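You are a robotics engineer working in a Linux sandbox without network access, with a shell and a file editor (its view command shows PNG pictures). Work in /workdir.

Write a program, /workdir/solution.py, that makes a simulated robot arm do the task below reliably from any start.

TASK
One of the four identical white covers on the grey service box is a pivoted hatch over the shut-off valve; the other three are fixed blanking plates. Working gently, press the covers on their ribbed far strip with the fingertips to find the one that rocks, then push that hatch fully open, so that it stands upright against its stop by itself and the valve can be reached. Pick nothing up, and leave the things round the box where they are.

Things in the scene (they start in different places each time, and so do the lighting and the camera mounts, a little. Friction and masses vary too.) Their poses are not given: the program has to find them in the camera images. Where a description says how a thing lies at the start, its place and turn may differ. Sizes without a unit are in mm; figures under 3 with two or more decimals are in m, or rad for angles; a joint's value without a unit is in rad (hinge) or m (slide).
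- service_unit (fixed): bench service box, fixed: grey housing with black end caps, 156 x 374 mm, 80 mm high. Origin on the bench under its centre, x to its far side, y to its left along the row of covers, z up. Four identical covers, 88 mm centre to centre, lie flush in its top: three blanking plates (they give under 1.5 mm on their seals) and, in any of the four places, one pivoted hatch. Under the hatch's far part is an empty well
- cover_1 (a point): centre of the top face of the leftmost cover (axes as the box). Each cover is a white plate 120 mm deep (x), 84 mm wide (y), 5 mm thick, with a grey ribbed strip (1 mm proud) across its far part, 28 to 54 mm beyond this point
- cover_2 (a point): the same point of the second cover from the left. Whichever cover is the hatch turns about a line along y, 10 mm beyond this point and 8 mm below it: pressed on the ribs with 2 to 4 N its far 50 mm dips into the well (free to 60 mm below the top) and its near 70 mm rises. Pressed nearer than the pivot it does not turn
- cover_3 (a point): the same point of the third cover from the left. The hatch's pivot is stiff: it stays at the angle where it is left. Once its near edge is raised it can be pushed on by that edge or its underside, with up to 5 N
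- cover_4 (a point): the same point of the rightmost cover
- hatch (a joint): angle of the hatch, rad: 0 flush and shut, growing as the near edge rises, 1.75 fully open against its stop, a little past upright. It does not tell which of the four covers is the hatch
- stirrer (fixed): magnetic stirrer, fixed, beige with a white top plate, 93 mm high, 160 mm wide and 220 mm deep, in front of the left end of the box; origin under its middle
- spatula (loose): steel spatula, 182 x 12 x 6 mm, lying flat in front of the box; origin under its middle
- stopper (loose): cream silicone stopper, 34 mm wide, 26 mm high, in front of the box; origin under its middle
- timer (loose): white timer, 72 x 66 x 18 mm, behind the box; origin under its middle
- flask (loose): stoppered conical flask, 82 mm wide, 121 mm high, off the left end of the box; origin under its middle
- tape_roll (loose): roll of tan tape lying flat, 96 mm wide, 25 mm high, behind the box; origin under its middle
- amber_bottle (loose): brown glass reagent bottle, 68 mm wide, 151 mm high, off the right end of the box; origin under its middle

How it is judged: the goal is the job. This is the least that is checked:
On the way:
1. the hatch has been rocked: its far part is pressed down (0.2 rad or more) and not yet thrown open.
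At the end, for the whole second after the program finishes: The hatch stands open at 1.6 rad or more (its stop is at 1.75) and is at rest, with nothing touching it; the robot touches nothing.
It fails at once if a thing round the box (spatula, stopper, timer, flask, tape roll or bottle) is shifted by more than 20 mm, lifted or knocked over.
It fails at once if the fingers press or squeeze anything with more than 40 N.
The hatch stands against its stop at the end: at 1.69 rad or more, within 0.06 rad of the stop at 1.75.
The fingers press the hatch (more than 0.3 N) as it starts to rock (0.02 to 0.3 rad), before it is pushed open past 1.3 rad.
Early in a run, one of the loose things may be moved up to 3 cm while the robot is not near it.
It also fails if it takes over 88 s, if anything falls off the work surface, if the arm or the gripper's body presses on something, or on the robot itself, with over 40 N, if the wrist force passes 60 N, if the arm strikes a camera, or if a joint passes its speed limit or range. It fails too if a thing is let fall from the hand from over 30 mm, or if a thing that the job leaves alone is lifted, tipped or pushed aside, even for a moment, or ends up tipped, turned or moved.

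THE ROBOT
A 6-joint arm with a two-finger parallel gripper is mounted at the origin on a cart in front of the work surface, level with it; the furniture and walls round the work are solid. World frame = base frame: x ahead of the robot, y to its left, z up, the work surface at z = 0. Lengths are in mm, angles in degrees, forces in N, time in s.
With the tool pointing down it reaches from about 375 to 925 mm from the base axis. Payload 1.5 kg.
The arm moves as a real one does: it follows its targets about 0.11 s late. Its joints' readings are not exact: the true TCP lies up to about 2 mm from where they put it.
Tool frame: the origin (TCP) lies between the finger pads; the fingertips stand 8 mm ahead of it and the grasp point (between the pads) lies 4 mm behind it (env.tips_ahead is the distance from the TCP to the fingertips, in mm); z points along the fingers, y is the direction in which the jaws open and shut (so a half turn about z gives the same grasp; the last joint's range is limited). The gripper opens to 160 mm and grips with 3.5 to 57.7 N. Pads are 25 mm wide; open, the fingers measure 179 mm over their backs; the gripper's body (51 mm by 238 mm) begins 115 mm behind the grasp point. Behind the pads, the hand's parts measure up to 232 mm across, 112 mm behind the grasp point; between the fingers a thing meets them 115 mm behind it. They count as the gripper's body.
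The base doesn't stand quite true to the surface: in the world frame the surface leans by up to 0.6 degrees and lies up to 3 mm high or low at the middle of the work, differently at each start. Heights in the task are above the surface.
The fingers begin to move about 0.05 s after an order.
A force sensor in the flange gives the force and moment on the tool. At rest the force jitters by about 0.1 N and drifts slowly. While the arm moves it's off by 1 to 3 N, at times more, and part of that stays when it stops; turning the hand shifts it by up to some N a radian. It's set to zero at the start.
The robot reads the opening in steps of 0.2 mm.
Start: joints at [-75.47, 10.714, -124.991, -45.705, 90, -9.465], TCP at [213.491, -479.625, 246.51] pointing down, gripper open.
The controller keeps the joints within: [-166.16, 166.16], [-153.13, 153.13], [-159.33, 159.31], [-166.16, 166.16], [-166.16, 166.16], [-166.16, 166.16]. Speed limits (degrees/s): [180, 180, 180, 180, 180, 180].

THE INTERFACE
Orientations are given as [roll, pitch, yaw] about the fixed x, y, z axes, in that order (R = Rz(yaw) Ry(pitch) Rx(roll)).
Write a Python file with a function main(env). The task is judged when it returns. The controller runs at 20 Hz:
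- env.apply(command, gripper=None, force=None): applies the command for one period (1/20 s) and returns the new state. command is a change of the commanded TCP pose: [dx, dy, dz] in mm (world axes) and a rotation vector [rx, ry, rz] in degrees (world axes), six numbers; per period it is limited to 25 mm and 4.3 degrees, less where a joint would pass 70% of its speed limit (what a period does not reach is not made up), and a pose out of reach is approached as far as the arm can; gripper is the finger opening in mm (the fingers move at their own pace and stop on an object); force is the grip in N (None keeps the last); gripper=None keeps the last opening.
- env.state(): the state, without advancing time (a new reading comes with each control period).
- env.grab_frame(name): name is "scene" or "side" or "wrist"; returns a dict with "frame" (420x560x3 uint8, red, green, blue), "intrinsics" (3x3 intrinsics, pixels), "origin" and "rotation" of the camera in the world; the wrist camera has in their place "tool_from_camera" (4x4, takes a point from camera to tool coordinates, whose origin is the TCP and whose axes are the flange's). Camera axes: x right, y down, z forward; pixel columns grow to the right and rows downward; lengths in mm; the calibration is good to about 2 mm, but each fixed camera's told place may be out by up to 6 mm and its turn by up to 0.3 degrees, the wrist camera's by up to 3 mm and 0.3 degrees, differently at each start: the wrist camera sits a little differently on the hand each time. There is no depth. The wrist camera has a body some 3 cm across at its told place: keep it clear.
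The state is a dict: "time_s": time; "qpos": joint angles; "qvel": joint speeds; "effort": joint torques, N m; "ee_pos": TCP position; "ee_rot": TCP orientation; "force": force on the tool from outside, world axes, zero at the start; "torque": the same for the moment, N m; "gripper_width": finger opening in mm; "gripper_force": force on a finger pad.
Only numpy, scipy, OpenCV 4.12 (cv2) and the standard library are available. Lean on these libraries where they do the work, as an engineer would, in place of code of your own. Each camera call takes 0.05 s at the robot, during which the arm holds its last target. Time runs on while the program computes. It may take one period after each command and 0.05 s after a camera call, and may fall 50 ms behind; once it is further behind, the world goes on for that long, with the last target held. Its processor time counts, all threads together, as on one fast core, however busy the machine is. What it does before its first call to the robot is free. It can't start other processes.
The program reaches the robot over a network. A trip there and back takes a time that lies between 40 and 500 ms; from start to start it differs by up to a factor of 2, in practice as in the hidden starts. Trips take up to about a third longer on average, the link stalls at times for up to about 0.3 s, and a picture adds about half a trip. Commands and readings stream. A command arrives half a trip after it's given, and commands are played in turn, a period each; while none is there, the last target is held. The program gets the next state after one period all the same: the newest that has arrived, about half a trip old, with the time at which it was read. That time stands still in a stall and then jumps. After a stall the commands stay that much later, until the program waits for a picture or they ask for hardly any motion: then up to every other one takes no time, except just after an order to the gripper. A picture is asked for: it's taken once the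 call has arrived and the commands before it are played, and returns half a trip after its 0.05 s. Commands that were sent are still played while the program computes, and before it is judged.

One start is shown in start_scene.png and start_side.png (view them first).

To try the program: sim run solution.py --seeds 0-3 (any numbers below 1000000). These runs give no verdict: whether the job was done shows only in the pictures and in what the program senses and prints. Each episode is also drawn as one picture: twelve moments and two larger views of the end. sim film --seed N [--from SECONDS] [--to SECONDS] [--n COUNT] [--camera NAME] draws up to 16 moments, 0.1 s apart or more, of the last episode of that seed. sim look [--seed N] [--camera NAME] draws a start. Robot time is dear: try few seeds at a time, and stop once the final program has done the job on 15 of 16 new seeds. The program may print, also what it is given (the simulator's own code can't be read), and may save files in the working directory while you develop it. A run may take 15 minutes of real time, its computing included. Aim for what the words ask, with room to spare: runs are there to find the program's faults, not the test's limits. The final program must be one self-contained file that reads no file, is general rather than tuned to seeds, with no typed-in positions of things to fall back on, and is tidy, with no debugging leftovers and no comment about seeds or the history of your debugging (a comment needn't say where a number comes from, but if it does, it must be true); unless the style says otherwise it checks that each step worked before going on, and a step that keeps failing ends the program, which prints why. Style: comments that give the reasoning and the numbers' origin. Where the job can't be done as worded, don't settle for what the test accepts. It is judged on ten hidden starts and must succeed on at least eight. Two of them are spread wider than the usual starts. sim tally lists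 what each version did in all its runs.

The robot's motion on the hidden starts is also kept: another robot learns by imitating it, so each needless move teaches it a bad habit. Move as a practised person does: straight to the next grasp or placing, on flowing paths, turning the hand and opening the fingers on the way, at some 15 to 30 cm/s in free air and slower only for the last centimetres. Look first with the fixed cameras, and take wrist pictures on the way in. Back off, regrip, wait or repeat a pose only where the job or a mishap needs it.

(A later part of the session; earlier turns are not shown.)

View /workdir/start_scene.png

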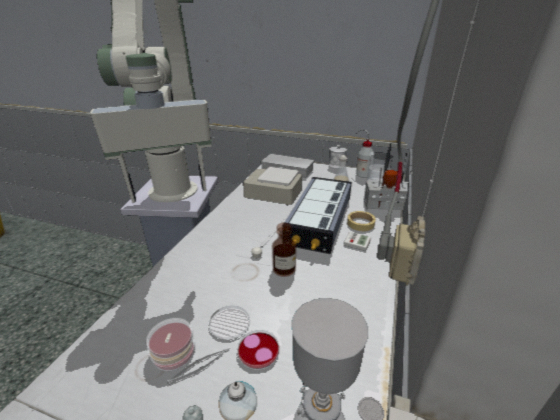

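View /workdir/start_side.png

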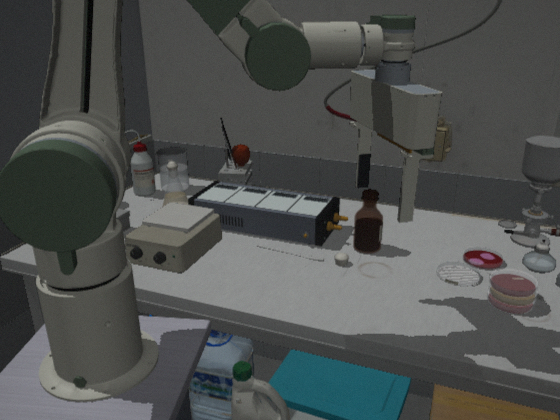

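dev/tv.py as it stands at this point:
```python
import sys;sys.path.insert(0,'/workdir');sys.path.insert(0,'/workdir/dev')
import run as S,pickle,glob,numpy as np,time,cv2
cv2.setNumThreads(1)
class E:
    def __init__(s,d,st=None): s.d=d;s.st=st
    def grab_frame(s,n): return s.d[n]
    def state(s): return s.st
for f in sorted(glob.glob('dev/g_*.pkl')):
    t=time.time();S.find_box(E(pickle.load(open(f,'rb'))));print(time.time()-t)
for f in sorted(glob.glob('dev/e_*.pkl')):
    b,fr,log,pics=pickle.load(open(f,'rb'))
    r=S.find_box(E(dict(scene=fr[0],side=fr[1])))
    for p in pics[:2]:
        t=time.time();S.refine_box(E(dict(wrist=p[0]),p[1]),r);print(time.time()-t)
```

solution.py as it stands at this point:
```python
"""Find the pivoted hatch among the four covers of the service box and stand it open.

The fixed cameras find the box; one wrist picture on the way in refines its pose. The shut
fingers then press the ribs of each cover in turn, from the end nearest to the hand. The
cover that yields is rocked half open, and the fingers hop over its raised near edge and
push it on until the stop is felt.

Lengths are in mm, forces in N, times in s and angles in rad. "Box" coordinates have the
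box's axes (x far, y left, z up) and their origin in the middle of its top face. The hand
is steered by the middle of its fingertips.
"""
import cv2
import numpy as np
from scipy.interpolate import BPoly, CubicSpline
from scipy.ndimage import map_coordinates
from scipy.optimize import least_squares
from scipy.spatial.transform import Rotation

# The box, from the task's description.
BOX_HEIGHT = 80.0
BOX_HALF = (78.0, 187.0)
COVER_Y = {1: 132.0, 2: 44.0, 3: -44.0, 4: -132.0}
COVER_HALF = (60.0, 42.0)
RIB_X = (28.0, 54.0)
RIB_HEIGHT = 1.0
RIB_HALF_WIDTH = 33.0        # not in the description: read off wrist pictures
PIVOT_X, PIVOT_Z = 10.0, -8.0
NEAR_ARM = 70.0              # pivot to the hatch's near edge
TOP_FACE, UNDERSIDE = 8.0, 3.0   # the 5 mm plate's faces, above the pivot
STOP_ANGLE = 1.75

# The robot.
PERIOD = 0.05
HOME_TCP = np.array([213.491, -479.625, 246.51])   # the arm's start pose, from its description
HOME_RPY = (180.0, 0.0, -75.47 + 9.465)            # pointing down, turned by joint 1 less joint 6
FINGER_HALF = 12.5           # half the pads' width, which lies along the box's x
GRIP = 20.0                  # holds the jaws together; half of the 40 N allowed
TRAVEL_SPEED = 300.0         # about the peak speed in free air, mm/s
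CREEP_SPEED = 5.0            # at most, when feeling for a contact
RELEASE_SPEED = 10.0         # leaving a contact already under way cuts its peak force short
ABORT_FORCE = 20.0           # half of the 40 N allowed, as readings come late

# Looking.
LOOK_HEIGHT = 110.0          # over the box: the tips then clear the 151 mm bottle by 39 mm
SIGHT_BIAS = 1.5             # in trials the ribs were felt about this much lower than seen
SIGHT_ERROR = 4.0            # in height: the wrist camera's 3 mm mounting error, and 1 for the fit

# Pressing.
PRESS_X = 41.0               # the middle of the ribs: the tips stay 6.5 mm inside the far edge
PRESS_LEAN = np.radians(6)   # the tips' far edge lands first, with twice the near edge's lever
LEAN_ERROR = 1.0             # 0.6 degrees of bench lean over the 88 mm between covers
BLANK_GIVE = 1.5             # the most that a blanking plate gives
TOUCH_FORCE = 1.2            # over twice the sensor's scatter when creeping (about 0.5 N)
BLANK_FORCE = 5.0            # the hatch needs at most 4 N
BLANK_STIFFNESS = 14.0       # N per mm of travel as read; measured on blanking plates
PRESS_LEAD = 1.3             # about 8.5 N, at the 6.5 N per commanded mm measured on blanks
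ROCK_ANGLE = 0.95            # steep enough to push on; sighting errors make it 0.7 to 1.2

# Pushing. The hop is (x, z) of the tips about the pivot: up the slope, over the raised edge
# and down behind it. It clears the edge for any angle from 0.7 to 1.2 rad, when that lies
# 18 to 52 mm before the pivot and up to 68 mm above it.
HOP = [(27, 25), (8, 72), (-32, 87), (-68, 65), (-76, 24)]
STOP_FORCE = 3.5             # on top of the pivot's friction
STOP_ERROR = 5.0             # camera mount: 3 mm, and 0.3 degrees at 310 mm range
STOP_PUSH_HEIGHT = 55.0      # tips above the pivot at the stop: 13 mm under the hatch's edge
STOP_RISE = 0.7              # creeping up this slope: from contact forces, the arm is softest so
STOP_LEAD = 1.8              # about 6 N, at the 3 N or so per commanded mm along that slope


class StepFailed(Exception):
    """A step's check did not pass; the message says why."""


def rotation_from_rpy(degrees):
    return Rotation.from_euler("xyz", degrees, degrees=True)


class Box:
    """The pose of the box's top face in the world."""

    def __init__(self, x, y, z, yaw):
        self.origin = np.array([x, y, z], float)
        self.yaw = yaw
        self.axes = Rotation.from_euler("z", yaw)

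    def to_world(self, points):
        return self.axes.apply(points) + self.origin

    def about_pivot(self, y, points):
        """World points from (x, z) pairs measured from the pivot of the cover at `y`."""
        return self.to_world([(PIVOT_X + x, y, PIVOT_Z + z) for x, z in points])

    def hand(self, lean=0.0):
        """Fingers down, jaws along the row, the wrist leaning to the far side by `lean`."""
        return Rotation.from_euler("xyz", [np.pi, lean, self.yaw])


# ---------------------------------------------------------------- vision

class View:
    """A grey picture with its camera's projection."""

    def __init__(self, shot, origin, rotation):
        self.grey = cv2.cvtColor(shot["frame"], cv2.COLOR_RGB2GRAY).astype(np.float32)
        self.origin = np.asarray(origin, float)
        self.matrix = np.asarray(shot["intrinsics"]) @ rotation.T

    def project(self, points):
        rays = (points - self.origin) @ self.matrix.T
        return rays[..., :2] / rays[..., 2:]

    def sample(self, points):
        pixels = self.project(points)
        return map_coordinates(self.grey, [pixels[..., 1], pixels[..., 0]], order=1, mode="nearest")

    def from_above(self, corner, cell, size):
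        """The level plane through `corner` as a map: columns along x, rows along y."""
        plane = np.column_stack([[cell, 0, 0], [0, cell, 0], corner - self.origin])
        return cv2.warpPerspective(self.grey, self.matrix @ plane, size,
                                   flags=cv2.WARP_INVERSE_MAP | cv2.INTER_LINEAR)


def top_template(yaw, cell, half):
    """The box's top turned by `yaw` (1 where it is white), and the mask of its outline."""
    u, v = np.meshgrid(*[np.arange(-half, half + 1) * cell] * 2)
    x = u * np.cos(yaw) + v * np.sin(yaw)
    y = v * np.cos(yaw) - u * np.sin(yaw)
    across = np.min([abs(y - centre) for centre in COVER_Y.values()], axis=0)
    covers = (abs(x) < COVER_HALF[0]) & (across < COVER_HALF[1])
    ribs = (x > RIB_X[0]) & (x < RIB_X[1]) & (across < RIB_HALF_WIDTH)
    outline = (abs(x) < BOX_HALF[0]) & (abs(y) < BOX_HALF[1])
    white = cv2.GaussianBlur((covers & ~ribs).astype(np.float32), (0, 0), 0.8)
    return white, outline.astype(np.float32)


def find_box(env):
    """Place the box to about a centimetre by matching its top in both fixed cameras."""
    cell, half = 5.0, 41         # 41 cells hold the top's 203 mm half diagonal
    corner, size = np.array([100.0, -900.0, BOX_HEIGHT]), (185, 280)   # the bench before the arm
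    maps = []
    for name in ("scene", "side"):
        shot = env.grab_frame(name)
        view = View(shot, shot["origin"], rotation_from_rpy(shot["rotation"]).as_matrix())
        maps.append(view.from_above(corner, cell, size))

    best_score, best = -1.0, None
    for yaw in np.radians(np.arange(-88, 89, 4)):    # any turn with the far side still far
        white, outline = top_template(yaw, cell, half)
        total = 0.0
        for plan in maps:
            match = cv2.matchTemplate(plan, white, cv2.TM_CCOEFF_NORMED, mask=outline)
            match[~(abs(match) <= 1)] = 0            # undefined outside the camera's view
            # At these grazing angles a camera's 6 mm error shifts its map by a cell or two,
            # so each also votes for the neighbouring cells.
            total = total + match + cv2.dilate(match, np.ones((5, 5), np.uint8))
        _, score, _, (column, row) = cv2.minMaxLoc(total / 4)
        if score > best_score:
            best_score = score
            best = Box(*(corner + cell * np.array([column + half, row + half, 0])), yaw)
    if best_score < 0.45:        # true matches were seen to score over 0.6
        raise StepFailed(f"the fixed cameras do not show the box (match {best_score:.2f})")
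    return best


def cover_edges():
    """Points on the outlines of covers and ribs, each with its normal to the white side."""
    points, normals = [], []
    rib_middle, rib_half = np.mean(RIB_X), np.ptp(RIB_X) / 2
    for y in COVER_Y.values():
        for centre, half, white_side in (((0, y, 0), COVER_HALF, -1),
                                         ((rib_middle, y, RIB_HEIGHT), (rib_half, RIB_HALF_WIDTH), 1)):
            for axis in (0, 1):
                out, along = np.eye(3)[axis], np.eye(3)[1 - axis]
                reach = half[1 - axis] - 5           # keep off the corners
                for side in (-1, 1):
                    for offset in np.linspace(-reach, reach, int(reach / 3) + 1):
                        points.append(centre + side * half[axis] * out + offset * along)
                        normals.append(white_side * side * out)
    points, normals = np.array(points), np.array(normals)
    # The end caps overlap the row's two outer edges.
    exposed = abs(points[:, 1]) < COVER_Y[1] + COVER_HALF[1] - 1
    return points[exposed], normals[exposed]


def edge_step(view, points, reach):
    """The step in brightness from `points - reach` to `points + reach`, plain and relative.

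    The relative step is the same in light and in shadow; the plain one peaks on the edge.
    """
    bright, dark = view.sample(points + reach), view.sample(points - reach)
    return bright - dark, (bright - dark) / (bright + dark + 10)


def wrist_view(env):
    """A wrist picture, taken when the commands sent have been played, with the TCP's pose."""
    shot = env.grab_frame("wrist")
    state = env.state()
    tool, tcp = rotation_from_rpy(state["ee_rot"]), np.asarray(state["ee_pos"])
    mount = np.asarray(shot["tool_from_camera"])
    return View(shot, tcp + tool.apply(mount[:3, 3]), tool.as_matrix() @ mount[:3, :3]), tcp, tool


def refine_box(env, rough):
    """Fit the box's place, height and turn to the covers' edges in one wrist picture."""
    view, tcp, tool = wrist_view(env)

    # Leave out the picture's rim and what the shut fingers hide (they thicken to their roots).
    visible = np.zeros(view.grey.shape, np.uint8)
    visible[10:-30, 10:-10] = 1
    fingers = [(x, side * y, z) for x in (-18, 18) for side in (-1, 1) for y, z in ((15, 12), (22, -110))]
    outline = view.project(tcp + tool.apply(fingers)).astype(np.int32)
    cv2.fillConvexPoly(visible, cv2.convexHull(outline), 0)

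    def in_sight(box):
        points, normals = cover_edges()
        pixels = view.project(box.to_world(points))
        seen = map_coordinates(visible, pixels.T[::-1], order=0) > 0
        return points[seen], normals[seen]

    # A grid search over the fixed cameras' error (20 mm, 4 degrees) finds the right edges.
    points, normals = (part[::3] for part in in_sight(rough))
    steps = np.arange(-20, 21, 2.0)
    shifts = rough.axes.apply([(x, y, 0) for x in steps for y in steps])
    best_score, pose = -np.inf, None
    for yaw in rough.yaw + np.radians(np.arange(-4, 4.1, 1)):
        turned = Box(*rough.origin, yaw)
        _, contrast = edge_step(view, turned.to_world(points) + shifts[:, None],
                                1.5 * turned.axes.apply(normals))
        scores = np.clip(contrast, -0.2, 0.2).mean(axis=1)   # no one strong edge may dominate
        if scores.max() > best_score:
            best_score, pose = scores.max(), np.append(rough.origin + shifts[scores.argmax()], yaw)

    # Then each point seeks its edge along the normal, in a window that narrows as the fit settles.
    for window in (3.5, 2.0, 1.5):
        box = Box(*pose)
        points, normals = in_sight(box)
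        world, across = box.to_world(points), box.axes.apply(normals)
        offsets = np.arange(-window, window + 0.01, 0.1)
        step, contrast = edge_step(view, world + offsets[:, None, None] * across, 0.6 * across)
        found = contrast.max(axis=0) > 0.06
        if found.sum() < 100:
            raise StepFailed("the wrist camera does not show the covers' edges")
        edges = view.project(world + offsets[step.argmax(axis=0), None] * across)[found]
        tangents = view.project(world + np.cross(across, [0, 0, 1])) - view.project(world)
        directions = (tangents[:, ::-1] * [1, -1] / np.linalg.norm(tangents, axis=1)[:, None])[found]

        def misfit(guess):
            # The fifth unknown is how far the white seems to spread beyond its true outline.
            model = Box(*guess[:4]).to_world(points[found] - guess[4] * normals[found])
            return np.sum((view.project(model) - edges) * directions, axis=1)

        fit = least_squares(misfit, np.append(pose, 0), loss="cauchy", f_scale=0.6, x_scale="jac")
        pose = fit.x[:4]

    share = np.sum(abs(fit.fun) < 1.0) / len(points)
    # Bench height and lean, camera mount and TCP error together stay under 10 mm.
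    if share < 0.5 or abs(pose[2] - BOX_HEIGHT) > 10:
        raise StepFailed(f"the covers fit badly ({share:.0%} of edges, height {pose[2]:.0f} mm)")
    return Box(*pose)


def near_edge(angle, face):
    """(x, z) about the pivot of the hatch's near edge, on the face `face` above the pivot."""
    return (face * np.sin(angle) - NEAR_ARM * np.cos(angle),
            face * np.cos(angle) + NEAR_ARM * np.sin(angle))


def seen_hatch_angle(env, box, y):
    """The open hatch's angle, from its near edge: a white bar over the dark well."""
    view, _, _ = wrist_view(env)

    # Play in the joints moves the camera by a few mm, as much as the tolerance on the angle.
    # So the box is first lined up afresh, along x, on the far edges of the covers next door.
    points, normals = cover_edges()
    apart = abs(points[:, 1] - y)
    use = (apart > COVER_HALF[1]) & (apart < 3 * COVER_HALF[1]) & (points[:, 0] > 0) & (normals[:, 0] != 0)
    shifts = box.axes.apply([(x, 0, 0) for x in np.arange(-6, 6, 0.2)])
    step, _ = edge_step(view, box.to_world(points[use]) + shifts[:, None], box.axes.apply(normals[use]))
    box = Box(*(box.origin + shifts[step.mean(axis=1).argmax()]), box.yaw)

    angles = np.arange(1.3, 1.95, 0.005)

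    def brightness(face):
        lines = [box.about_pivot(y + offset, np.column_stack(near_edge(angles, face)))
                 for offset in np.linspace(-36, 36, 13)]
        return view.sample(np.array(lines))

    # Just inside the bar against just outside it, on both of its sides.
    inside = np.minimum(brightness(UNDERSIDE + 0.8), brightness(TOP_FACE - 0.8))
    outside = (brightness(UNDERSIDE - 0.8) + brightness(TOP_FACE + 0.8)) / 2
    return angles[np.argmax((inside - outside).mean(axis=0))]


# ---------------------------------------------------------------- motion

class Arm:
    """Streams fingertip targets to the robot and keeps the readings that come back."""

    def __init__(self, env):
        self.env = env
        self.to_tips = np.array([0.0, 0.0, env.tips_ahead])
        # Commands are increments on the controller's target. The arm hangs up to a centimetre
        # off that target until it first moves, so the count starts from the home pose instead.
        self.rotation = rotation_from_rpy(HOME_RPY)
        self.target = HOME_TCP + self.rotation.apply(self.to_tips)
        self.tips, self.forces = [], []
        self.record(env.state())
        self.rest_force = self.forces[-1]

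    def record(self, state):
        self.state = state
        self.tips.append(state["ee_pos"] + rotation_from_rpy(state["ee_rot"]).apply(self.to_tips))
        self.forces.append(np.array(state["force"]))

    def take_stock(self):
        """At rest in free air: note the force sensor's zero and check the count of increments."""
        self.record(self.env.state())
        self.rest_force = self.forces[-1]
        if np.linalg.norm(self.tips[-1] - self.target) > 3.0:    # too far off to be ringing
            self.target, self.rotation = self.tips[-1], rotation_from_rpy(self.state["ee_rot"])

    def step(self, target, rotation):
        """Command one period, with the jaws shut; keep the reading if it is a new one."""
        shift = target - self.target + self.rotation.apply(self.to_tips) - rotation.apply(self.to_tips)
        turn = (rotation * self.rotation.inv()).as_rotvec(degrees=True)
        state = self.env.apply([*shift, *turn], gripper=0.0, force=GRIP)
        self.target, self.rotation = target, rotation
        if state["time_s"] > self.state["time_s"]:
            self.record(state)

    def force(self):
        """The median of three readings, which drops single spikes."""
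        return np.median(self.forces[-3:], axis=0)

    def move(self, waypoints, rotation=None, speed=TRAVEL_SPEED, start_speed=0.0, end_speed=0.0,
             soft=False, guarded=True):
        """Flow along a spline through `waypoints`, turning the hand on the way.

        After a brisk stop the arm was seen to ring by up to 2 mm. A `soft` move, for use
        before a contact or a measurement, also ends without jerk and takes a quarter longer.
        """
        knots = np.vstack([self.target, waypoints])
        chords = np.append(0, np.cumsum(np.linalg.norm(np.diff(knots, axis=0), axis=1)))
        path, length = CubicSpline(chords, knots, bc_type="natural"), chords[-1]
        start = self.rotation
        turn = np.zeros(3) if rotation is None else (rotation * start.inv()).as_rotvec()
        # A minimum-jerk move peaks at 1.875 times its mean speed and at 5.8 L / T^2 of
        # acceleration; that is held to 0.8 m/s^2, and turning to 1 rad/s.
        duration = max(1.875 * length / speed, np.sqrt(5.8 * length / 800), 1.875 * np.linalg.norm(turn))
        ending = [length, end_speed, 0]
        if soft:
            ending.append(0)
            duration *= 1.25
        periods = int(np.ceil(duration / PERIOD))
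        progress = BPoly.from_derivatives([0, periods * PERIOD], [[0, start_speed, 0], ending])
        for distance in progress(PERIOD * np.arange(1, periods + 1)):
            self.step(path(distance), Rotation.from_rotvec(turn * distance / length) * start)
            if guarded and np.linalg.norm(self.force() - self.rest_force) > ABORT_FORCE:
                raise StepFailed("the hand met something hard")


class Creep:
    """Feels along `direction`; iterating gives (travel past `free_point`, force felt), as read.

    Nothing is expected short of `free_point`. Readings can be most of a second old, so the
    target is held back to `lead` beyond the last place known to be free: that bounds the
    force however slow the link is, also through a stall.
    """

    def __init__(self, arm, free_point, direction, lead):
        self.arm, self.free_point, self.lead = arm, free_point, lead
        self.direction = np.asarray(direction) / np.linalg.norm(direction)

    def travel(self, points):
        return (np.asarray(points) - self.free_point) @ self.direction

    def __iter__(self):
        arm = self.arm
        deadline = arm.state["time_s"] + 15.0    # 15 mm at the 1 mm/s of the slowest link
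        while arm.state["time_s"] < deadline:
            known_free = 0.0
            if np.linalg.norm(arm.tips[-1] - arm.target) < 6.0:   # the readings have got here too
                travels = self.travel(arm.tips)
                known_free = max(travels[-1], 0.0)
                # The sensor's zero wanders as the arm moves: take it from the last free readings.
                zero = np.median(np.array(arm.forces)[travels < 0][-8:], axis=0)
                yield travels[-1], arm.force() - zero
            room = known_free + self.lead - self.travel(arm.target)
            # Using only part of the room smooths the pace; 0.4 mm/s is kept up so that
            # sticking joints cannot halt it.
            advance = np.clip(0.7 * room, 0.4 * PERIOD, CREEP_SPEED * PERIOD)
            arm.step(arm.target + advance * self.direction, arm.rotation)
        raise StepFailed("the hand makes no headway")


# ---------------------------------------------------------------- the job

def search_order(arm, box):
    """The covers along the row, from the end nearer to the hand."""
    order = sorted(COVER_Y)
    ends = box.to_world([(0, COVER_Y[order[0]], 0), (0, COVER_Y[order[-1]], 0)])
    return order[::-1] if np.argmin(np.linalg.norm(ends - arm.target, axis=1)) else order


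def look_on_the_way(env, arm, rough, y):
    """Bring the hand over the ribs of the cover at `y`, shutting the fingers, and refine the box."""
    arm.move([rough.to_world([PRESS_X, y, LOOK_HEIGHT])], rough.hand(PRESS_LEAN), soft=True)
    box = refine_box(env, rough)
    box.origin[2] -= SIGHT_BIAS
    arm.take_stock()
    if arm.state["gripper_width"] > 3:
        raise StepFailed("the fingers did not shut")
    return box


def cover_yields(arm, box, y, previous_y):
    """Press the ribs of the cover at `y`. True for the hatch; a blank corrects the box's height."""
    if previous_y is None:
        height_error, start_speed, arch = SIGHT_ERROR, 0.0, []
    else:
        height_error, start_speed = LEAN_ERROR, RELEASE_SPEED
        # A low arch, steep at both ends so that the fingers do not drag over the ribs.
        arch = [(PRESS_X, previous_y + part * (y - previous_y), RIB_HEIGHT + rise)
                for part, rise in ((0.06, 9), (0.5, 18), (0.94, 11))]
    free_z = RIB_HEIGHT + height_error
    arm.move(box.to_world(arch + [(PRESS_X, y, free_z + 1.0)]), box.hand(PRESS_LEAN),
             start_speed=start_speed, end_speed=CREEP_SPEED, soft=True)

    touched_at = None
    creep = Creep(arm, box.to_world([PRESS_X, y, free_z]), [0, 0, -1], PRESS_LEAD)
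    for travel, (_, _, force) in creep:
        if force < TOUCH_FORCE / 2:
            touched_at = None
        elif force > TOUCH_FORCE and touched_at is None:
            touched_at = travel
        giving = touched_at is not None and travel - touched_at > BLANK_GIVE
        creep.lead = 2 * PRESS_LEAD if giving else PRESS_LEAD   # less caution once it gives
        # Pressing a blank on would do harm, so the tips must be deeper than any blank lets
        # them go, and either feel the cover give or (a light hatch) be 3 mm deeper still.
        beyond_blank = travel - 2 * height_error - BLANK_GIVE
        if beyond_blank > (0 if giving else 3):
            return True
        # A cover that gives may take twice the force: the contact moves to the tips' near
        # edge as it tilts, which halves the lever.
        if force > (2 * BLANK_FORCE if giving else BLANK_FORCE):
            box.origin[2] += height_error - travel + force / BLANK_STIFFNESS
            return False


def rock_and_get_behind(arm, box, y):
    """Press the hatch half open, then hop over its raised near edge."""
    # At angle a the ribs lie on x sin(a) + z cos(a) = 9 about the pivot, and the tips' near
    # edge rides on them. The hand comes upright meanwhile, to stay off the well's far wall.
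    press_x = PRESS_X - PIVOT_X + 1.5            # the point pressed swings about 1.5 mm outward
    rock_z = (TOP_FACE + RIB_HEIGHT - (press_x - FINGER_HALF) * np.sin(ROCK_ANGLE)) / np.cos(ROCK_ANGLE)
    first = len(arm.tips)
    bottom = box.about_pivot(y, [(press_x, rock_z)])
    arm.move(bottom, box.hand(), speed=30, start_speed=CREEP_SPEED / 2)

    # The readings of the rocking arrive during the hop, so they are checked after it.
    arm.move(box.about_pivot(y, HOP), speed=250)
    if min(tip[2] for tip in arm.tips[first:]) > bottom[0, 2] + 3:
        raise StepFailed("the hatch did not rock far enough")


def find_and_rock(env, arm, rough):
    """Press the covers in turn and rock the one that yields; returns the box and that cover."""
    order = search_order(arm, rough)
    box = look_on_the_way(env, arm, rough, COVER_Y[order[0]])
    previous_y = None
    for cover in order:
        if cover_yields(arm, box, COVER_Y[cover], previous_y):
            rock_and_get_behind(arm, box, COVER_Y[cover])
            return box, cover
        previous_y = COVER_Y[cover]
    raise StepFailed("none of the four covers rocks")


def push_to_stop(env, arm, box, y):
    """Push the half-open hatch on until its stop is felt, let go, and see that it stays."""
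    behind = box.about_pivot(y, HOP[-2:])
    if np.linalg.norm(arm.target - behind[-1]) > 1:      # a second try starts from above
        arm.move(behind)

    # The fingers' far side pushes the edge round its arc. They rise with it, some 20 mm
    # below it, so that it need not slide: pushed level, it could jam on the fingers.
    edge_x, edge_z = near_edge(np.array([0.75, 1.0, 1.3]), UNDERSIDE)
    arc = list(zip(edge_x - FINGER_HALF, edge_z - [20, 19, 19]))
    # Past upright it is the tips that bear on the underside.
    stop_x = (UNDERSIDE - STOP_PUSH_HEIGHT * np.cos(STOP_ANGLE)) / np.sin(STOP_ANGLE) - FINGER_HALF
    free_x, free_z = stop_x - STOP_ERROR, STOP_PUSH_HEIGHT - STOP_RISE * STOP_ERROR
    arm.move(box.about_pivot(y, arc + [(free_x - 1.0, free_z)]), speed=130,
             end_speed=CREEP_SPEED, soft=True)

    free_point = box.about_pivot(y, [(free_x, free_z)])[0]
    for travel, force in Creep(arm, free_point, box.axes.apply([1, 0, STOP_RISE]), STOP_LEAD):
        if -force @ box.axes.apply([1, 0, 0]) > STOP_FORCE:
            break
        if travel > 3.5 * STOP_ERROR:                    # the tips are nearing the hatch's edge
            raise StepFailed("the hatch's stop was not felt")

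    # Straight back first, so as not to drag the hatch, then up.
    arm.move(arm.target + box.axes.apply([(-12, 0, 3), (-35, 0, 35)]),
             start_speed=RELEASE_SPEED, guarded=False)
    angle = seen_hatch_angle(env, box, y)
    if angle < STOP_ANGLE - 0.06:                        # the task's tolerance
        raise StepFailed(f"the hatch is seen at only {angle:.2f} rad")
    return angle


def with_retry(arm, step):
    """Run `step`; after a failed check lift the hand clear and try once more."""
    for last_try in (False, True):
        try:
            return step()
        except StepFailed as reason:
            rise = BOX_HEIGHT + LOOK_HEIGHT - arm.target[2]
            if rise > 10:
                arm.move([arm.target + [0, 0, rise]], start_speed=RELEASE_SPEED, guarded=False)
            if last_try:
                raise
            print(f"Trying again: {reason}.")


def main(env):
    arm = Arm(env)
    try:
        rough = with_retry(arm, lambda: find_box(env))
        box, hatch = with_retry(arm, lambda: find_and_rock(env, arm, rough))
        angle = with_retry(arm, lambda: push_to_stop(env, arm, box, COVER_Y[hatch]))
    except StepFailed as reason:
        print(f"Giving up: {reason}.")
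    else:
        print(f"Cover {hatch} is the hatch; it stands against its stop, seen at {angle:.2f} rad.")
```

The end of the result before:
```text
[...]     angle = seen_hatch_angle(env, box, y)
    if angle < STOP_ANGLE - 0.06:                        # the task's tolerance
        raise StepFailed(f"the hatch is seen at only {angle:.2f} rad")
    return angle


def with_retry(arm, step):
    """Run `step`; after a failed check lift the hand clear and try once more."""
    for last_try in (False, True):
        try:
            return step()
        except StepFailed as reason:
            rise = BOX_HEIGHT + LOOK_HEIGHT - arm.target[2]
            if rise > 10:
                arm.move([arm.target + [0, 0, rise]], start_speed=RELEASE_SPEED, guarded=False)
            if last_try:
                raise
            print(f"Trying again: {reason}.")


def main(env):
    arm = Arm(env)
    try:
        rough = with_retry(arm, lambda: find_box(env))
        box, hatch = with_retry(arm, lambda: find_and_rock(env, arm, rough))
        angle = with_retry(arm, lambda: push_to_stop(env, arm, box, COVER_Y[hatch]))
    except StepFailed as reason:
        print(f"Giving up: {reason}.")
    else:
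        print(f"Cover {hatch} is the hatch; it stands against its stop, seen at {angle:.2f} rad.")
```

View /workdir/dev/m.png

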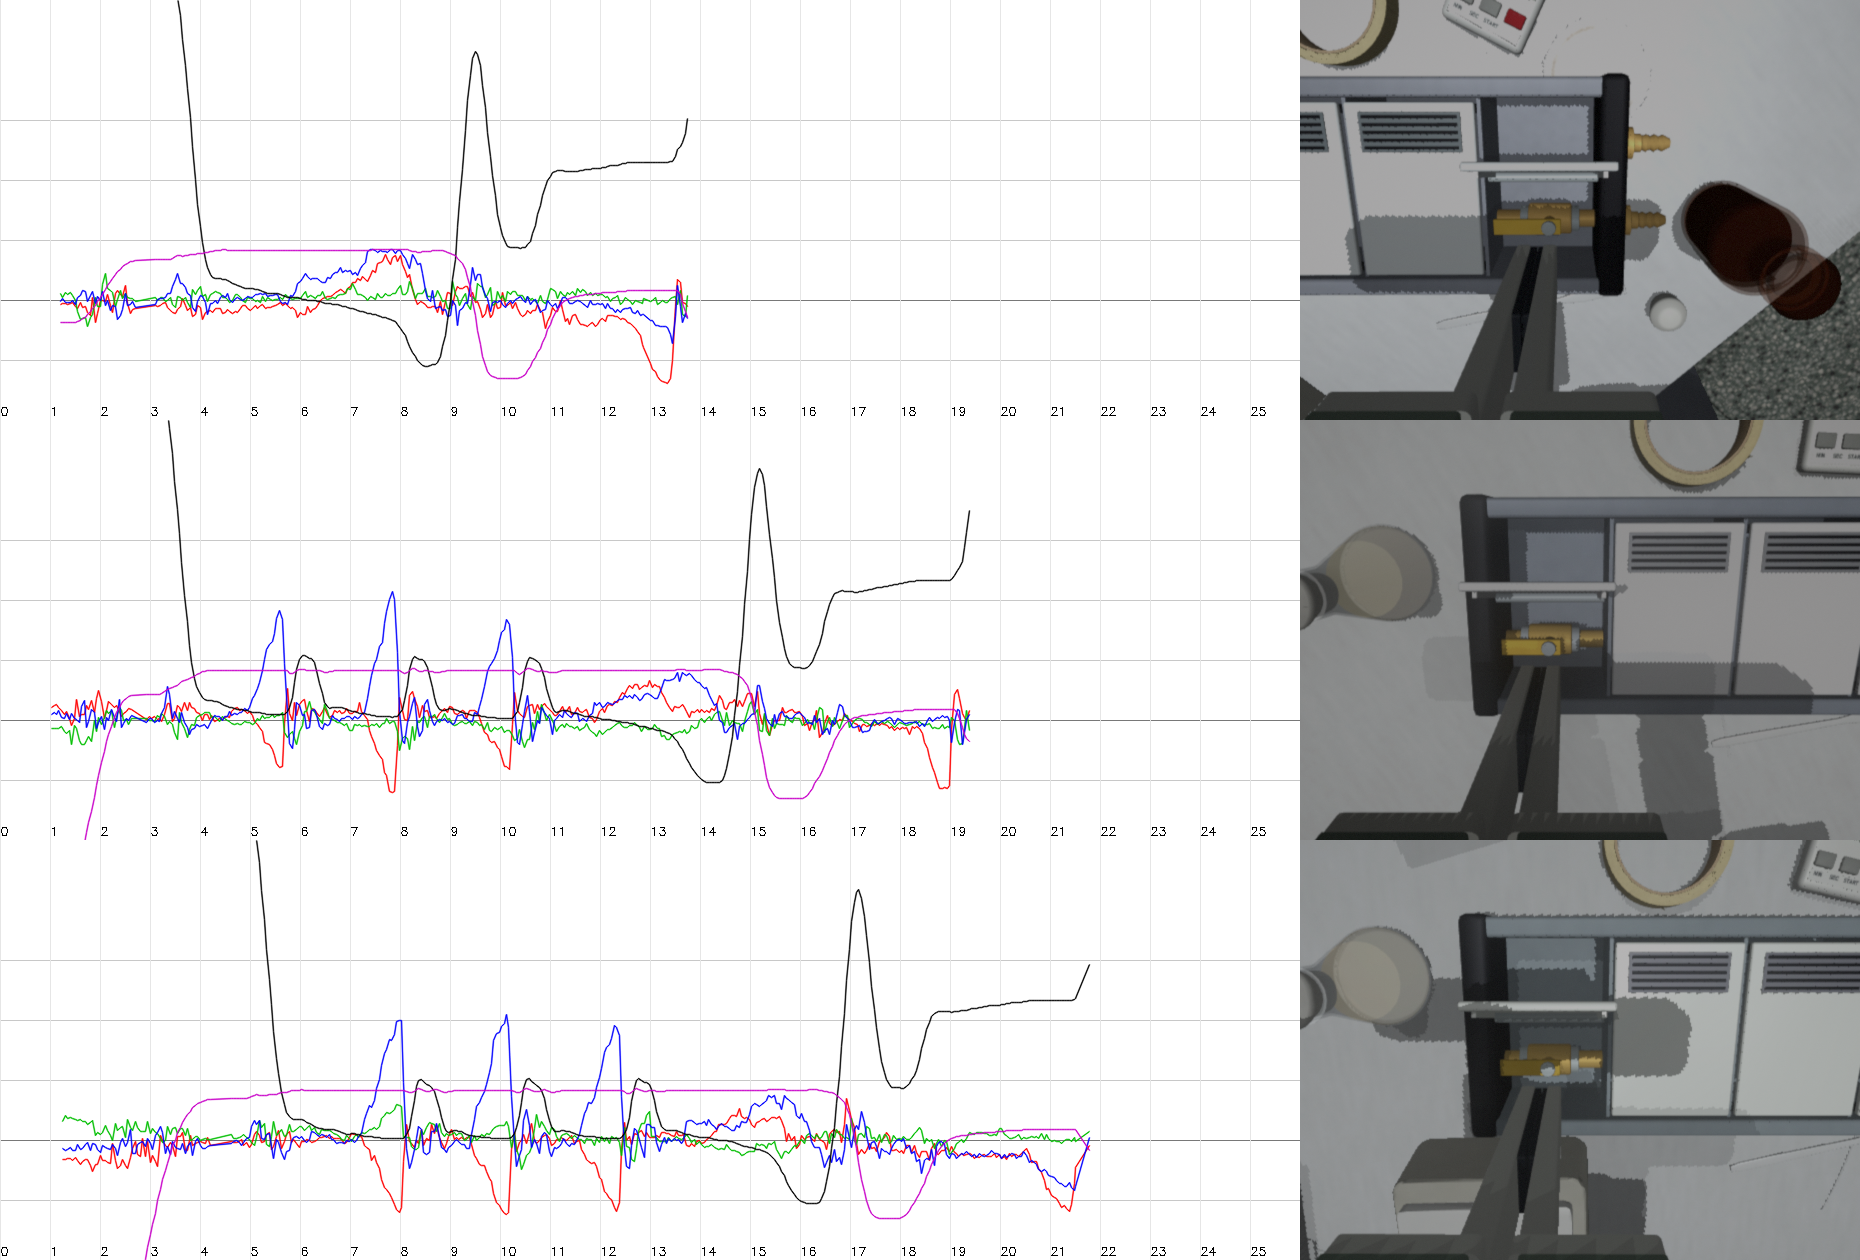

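```bash
cd /workdir; python3 - <<'E'
s=open('solution.py').read()
def rep(a,b):
    global s
    assert s.count(a)==1,a
    s=s.replace(a,b)
rep("np.arange(-88, 89, 4)):    # any turn with the far side still far","np.arange(-108, 109, 4)):  # any turn with its near side to the arm")
rep("(20 mm, 4 degrees)","(up to 28 mm and 4 degrees)")
rep("np.arange(-20, 21, 2.0)","np.arange(-28, 29, 2.0)")
rep("STOP_RISE = 0.7              # creeping up this slope: from contact forces, the arm is softest so\n","STOP_RISE = 0.6              # slope of the last creep; pushing level gave twice the force in trials\n")
rep("# about 6 N, at the 3 N or so per commanded mm along that slope","# about 6 N, at the 3 to 4 N per commanded mm along that slope")
rep("PRESS_LEAN = np.radians(6)   # the tips' far edge lands first, with twice the near edge's lever","PRESS_LEAN = np.radians(6)   # so the tips' far edge lands first, with twice the near edge's lever")
open('solution.py','w').write(s)
E
sed -i 's/1.2207/1.166/' dev/mk.py; python3 dev/mk.py; python3 dev/tv.py | grep -E "coarse|fine"
cp dev/run.py dev/inj.py; cat >> dev/inj.py <<'E'
_r=rock_and_get_behind;_p=push_to_stop;N=[0,0]
def rock_and_get_behind(*a):
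    _r(*a);N[0]+=1
    if N[0]==1: raise StepFailed('injected after rock')
def push_to_stop(*a):
    global STOP_FORCE
    N[1]+=1;STOP_FORCE=-9 if N[1]==1 else 3.5
    return _p(*a)
E
sim run dev/inj.py --seeds 1
```

```text
coarse 0.75 [ 575. -220.   80.] -16.0
coarse 0.73 [ 525. -275.   80.] -24.0
coarse 0.83 [ 580. -270.   80.] -28.0
coarse 0.83 [ 590. -185.   80.] -24.0
coarse 0.86 [ 620. -240.   80.] -12.0
coarse 0.78 [ 535. -280.   80.] -28.0
coarse 0.8 [ 490. -320.   80.] -36.0
coarse 0.86 [ 610. -210.   80.] -16.0
coarse 0.73 [ 525. -275.   80.] -24.0
fine [ 533.6 -291.6   84.4] -25.17 share 0.93 177 bias 0.1
fine [ 533.9 -292.8   84.3] -25.29 share 0.91 140 bias 0.05
coarse 0.75 [ 575. -220.   80.] -16.0
fine [ 578.6 -215.9   79.6] -17.48 share 0.92 171 bias -0.03
fine [ 579.1 -216.9   80.1] -17.51 share 0.92 131 bias 0.0
seed 1: ran (33.72 s, 0.82 s of it while the program computed)
  peaks (forces smoothed over 0.04 s; joint_speed as a share of its limit): {'wrist_N': 11.43, 'joint_speed': 0.25}
  printed:
    coarse 0.75 [ 575. -220.   80.] -16.0
    fine [ 579.  -216.1   80.1] -17.55 share 0.96 175 bias 0.04
    blank -132.0 dz -0.12 t 7.2833
    hatch -44.0 touch dz 0.24 depth 2.62 F 2.3 t 9.8833
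    Trying again: injected after rock.
    fine [ 578.7 -216.2   80.1] -17.53 share 0.56 174 bias 0.03
    blank -132.0 dz -0.03 t 17.9083
    hatch -44.0 touch dz None depth 5.78 F 0.5 t 21.0583
    stop at -8.02 F [ 0.2 -0.2 -0.2] t 25.05
    Trying again: the hatch is seen at only 1.63 rad.
    stop at 1.33 F [-4.   0.   1.3] t 30.95
    Cover 3 is the hatch; it stands against its stop, seen at 1.75 rad.
    end 31.8583
seed 1 drawn, picture: /workdir/pics/film_25_1.png
1 run
```

```bash
cd /workdir; sim run solution.py --seeds 100-107
```

```text
seed 100: ran (21.14 s, 0.71 s of it while the program computed)
  peaks (forces smoothed over 0.04 s; joint_speed as a share of its limit): {'wrist_N': 13.05, 'joint_speed': 0.26}
  printed:
    Cover 2 is the hatch; it stands against its stop, seen at 1.75 rad.
seed 101: ran (18.22 s, 0.71 s of it while the program computed)
  peaks (forces smoothed over 0.04 s; joint_speed as a share of its limit): {'wrist_N': 11.6, 'joint_speed': 0.25}
  printed:
    Cover 3 is the hatch; it stands against its stop, seen at 1.74 rad.
seed 102: ran (19.84 s, 0.71 s of it while the program computed)
  peaks (forces smoothed over 0.04 s; joint_speed as a share of its limit): {'wrist_N': 13.69, 'joint_speed': 0.24}
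  printed:
    Cover 2 is the hatch; it stands against its stop, seen at 1.76 rad.
seed 103: ran (21.67 s, 0.71 s of it while the program computed)
  peaks (forces smoothed over 0.04 s; joint_speed as a share of its limit): {'wrist_N': 11.42, 'joint_speed': 0.25}
  printed:
    Cover 1 is the hatch; it stands against its stop, seen at 1.75 rad.
seed 104: ran (16.87 s, 0.78 s of it while the program computed)
  peaks (forces smoothed over 0.04 s; joint_speed as a share of its limit): {'wrist_N': 6.57, 'joint_speed': 0.25}
  printed:
    Cover 4 is the hatch; it stands against its stop, seen at 1.75 rad.
seed 105: ran (17.07 s, 0.72 s of it while the program computed)
  peaks (forces smoothed over 0.04 s; joint_speed as a share of its limit): {'wrist_N': 6.51, 'joint_speed': 0.25}
  printed:
    Cover 4 is the hatch; it stands against its stop, seen at 1.75 rad.
seed 106: ran (22.17 s, 0.72 s of it while the program computed)
  peaks (forces smoothed over 0.04 s; joint_speed as a share of its limit): {'wrist_N': 10.7, 'joint_speed': 0.25}
  printed:
    Cover 1 is the hatch; it stands against its stop, seen at 1.75 rad.
seed 107: ran (18.9 s, 0.77 s of it while the program computed)
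  peaks (forces smoothed over 0.04 s; joint_speed as a share of its limit): {'wrist_N': 13.21, 'joint_speed': 0.24}
  printed:
    Cover 2 is the hatch; it stands against its stop, seen at 1.74 rad.
seed 100 drawn, picture: /workdir/pics/film_33_100.png
seed 101 drawn, picture: /workdir/pics/film_33_101.png
seed 102 drawn, picture: /workdir/pics/film_33_102.png
seed 103 drawn, picture: /workdir/pics/film_33_103.png
seed 104 drawn, picture: /workdir/pics/film_33_104.png
seed 105 drawn, picture: /workdir/pics/film_33_105.png
seed 106 drawn, picture: /workdir/pics/film_33_106.png
seed 107 drawn, picture: /workdir/pics/film_33_107.png
8 run
```

```bash
cd /workdir; sim run solution.py --seeds 108-115 | grep -v drawn; python3 - <<'E'
import cv2,glob,numpy as np
ims=[]
for s in range(100,116):
    im=cv2.imread(glob.glob(f'pics/film_*_{s}.png')[0])
    ims.append(np.hstack([im[:225,:300],im[450:675,900:],cv2.resize(im[675:,600:],(300,225),interpolation=cv2.INTER_AREA)])[40:])
cv2.imwrite('dev/m.png',np.vstack([np.hstack(ims[i:i+2]) for i in range(0,16,2)]))
E
sim tally
```

View /workdir/dev/m.png

View /workdir/pics/film_33_103.png

```text
seed 108: ran (22.86 s, 0.72 s of it while the program computed)
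  peaks (forces smoothed over 0.04 s; joint_speed as a share of its limit): {'wrist_N': 11.2, 'joint_speed': 0.25}
  printed:
    Cover 1 is the hatch; it stands against its stop, seen at 1.75 rad.
seed 109: ran (21.2 s, 0.77 s of it while the program computed)
  peaks (forces smoothed over 0.04 s; joint_speed as a share of its limit): {'wrist_N': 12.73, 'joint_speed': 0.24}
  printed:
    Cover 1 is the hatch; it stands against its stop, seen at 1.74 rad.
seed 110: ran (20.0 s, 0.76 s of it while the program computed)
  peaks (forces smoothed over 0.04 s; joint_speed as a share of its limit): {'wrist_N': 11.01, 'joint_speed': 0.25}
  printed:
    Cover 2 is the hatch; it stands against its stop, seen at 1.73 rad.
seed 111: ran (16.25 s, 0.8 s of it while the program computed)
  peaks (forces smoothed over 0.04 s; joint_speed as a share of its limit): {'wrist_N': 6.58, 'joint_speed': 0.25}
  printed:
    Cover 4 is the hatch; it stands against its stop, seen at 1.73 rad.
seed 112: ran (23.12 s, 0.72 s of it while the program computed)
  peaks (forces smoothed over 0.04 s; joint_speed as a share of its limit): {'wrist_N': 11.57, 'joint_speed': 0.26}
  printed:
    Cover 1 is the hatch; it stands against its stop, seen at 1.74 rad.
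seed 113: ran (15.01 s, 0.74 s of it while the program computed)
  peaks (forces smoothed over 0.04 s; joint_speed as a share of its limit): {'wrist_N': 6.52, 'joint_speed': 0.25}
  printed:
    Cover 4 is the hatch; it stands against its stop, seen at 1.74 rad.
seed 114: ran (16.88 s, 0.77 s of it while the program computed)
  peaks (forces smoothed over 0.04 s; joint_speed as a share of its limit): {'wrist_N': 6.75, 'joint_speed': 0.25}
  printed:
    Cover 4 is the hatch; it stands against its stop, seen at 1.74 rad.
seed 115: ran (18.08 s, 0.72 s of it while the program computed)
  peaks (forces smoothed over 0.04 s; joint_speed as a share of its limit): {'wrist_N': 15.58, 'joint_speed': 0.24}
  printed:
    Cover 2 is the hatch; it stands against its stop, seen at 1.75 rad.
8 run
version 1, dev/grab.py: 8 runs, on seeds 0-7; peak wrist force 0 N, highest fall 0 mm, largest shift of a thing to be left alone 0 mm
version 2, dev/exp.py: 2 runs, on seeds 0-1; peak wrist force 16 N, highest fall 0 mm, largest shift of a thing to be left alone 0 mm
version 3, dev/run.py: 3 runs, on seeds 1-3; peak wrist force 16 N, highest fall 0 mm, largest shift of a thing to be left alone 0 mm
version 4, dev/run.py: 4 runs, on seeds 4-7; peak wrist force 16 N, highest fall 0 mm, largest shift of a thing to be left alone 0 mm
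version 5, dev/run.py: 4 runs, on seeds 8-11; peak wrist force 12 N, highest fall 0 mm, largest shift of a thing to be left alone 0 mm
version 6, dev/run.py: 3 runs, on seeds 9,12-13; peak wrist force 12 N, highest fall 0 mm, largest shift of a thing to be left alone 0 mm
version 7, dev/inj.py: 1 runs, on seeds 1; peak wrist force 11 N, highest fall 0 mm, largest shift of a thing to be left alone 0 mm
version 8, solution.py as it stands: 16 runs, on seeds 100-115; peak wrist force 16 N, highest fall 0 mm, largest shift of a thing to be left alone 0 mm
```

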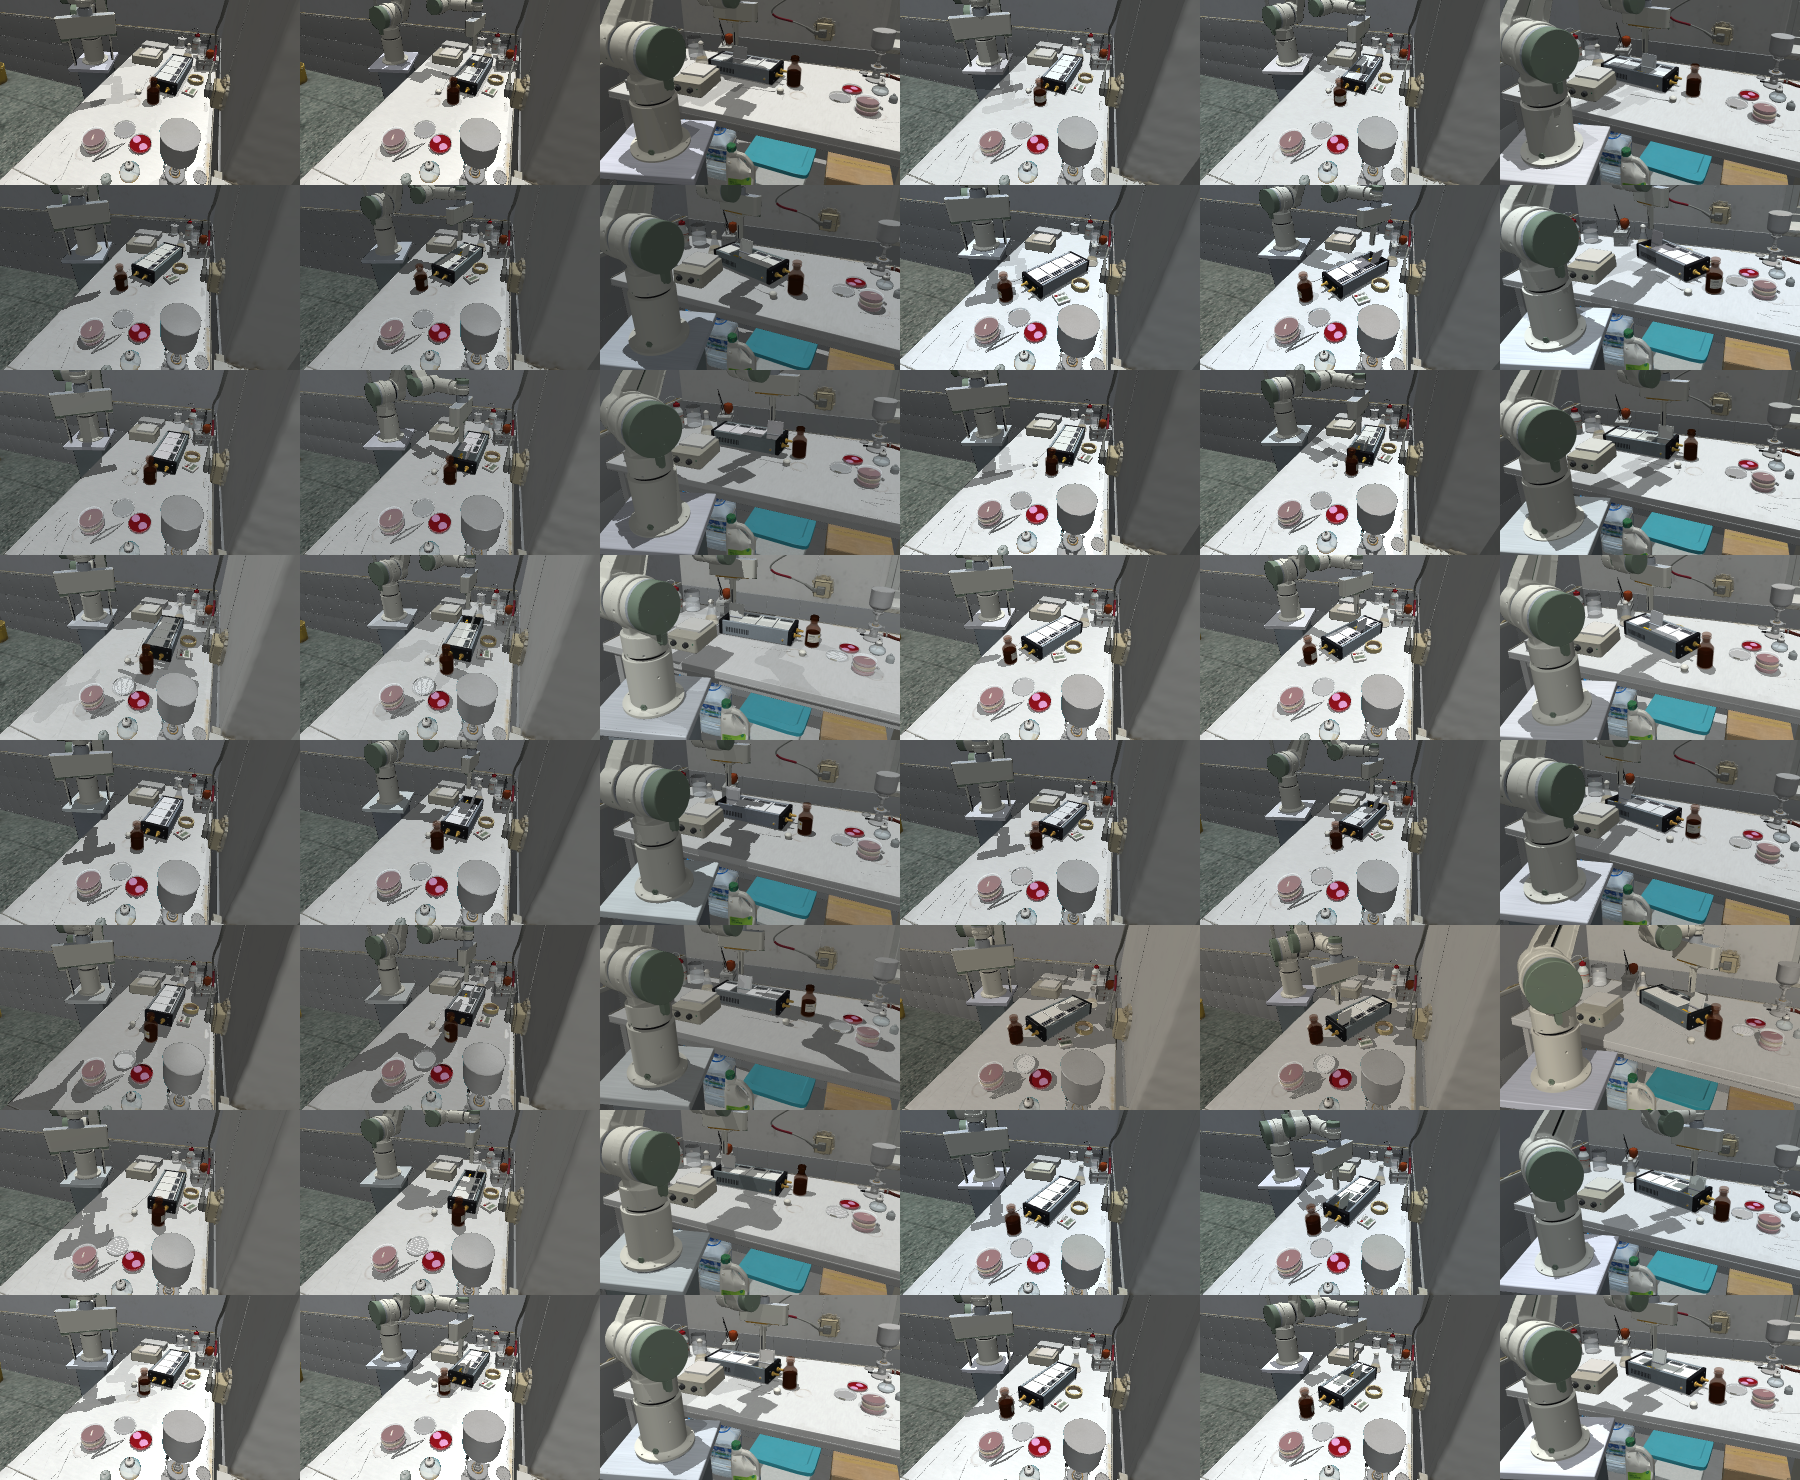

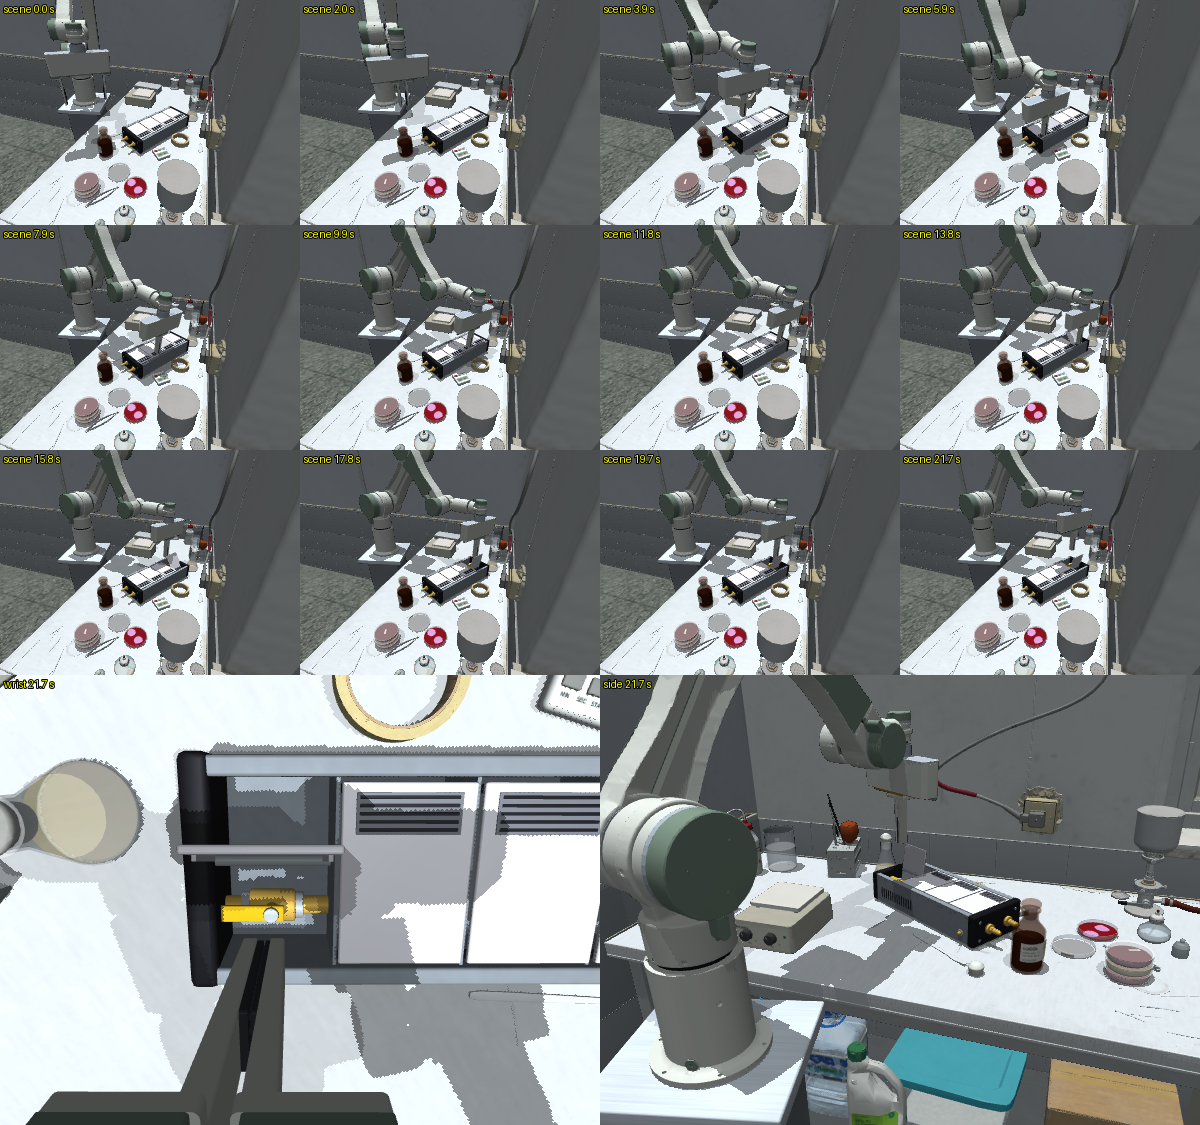

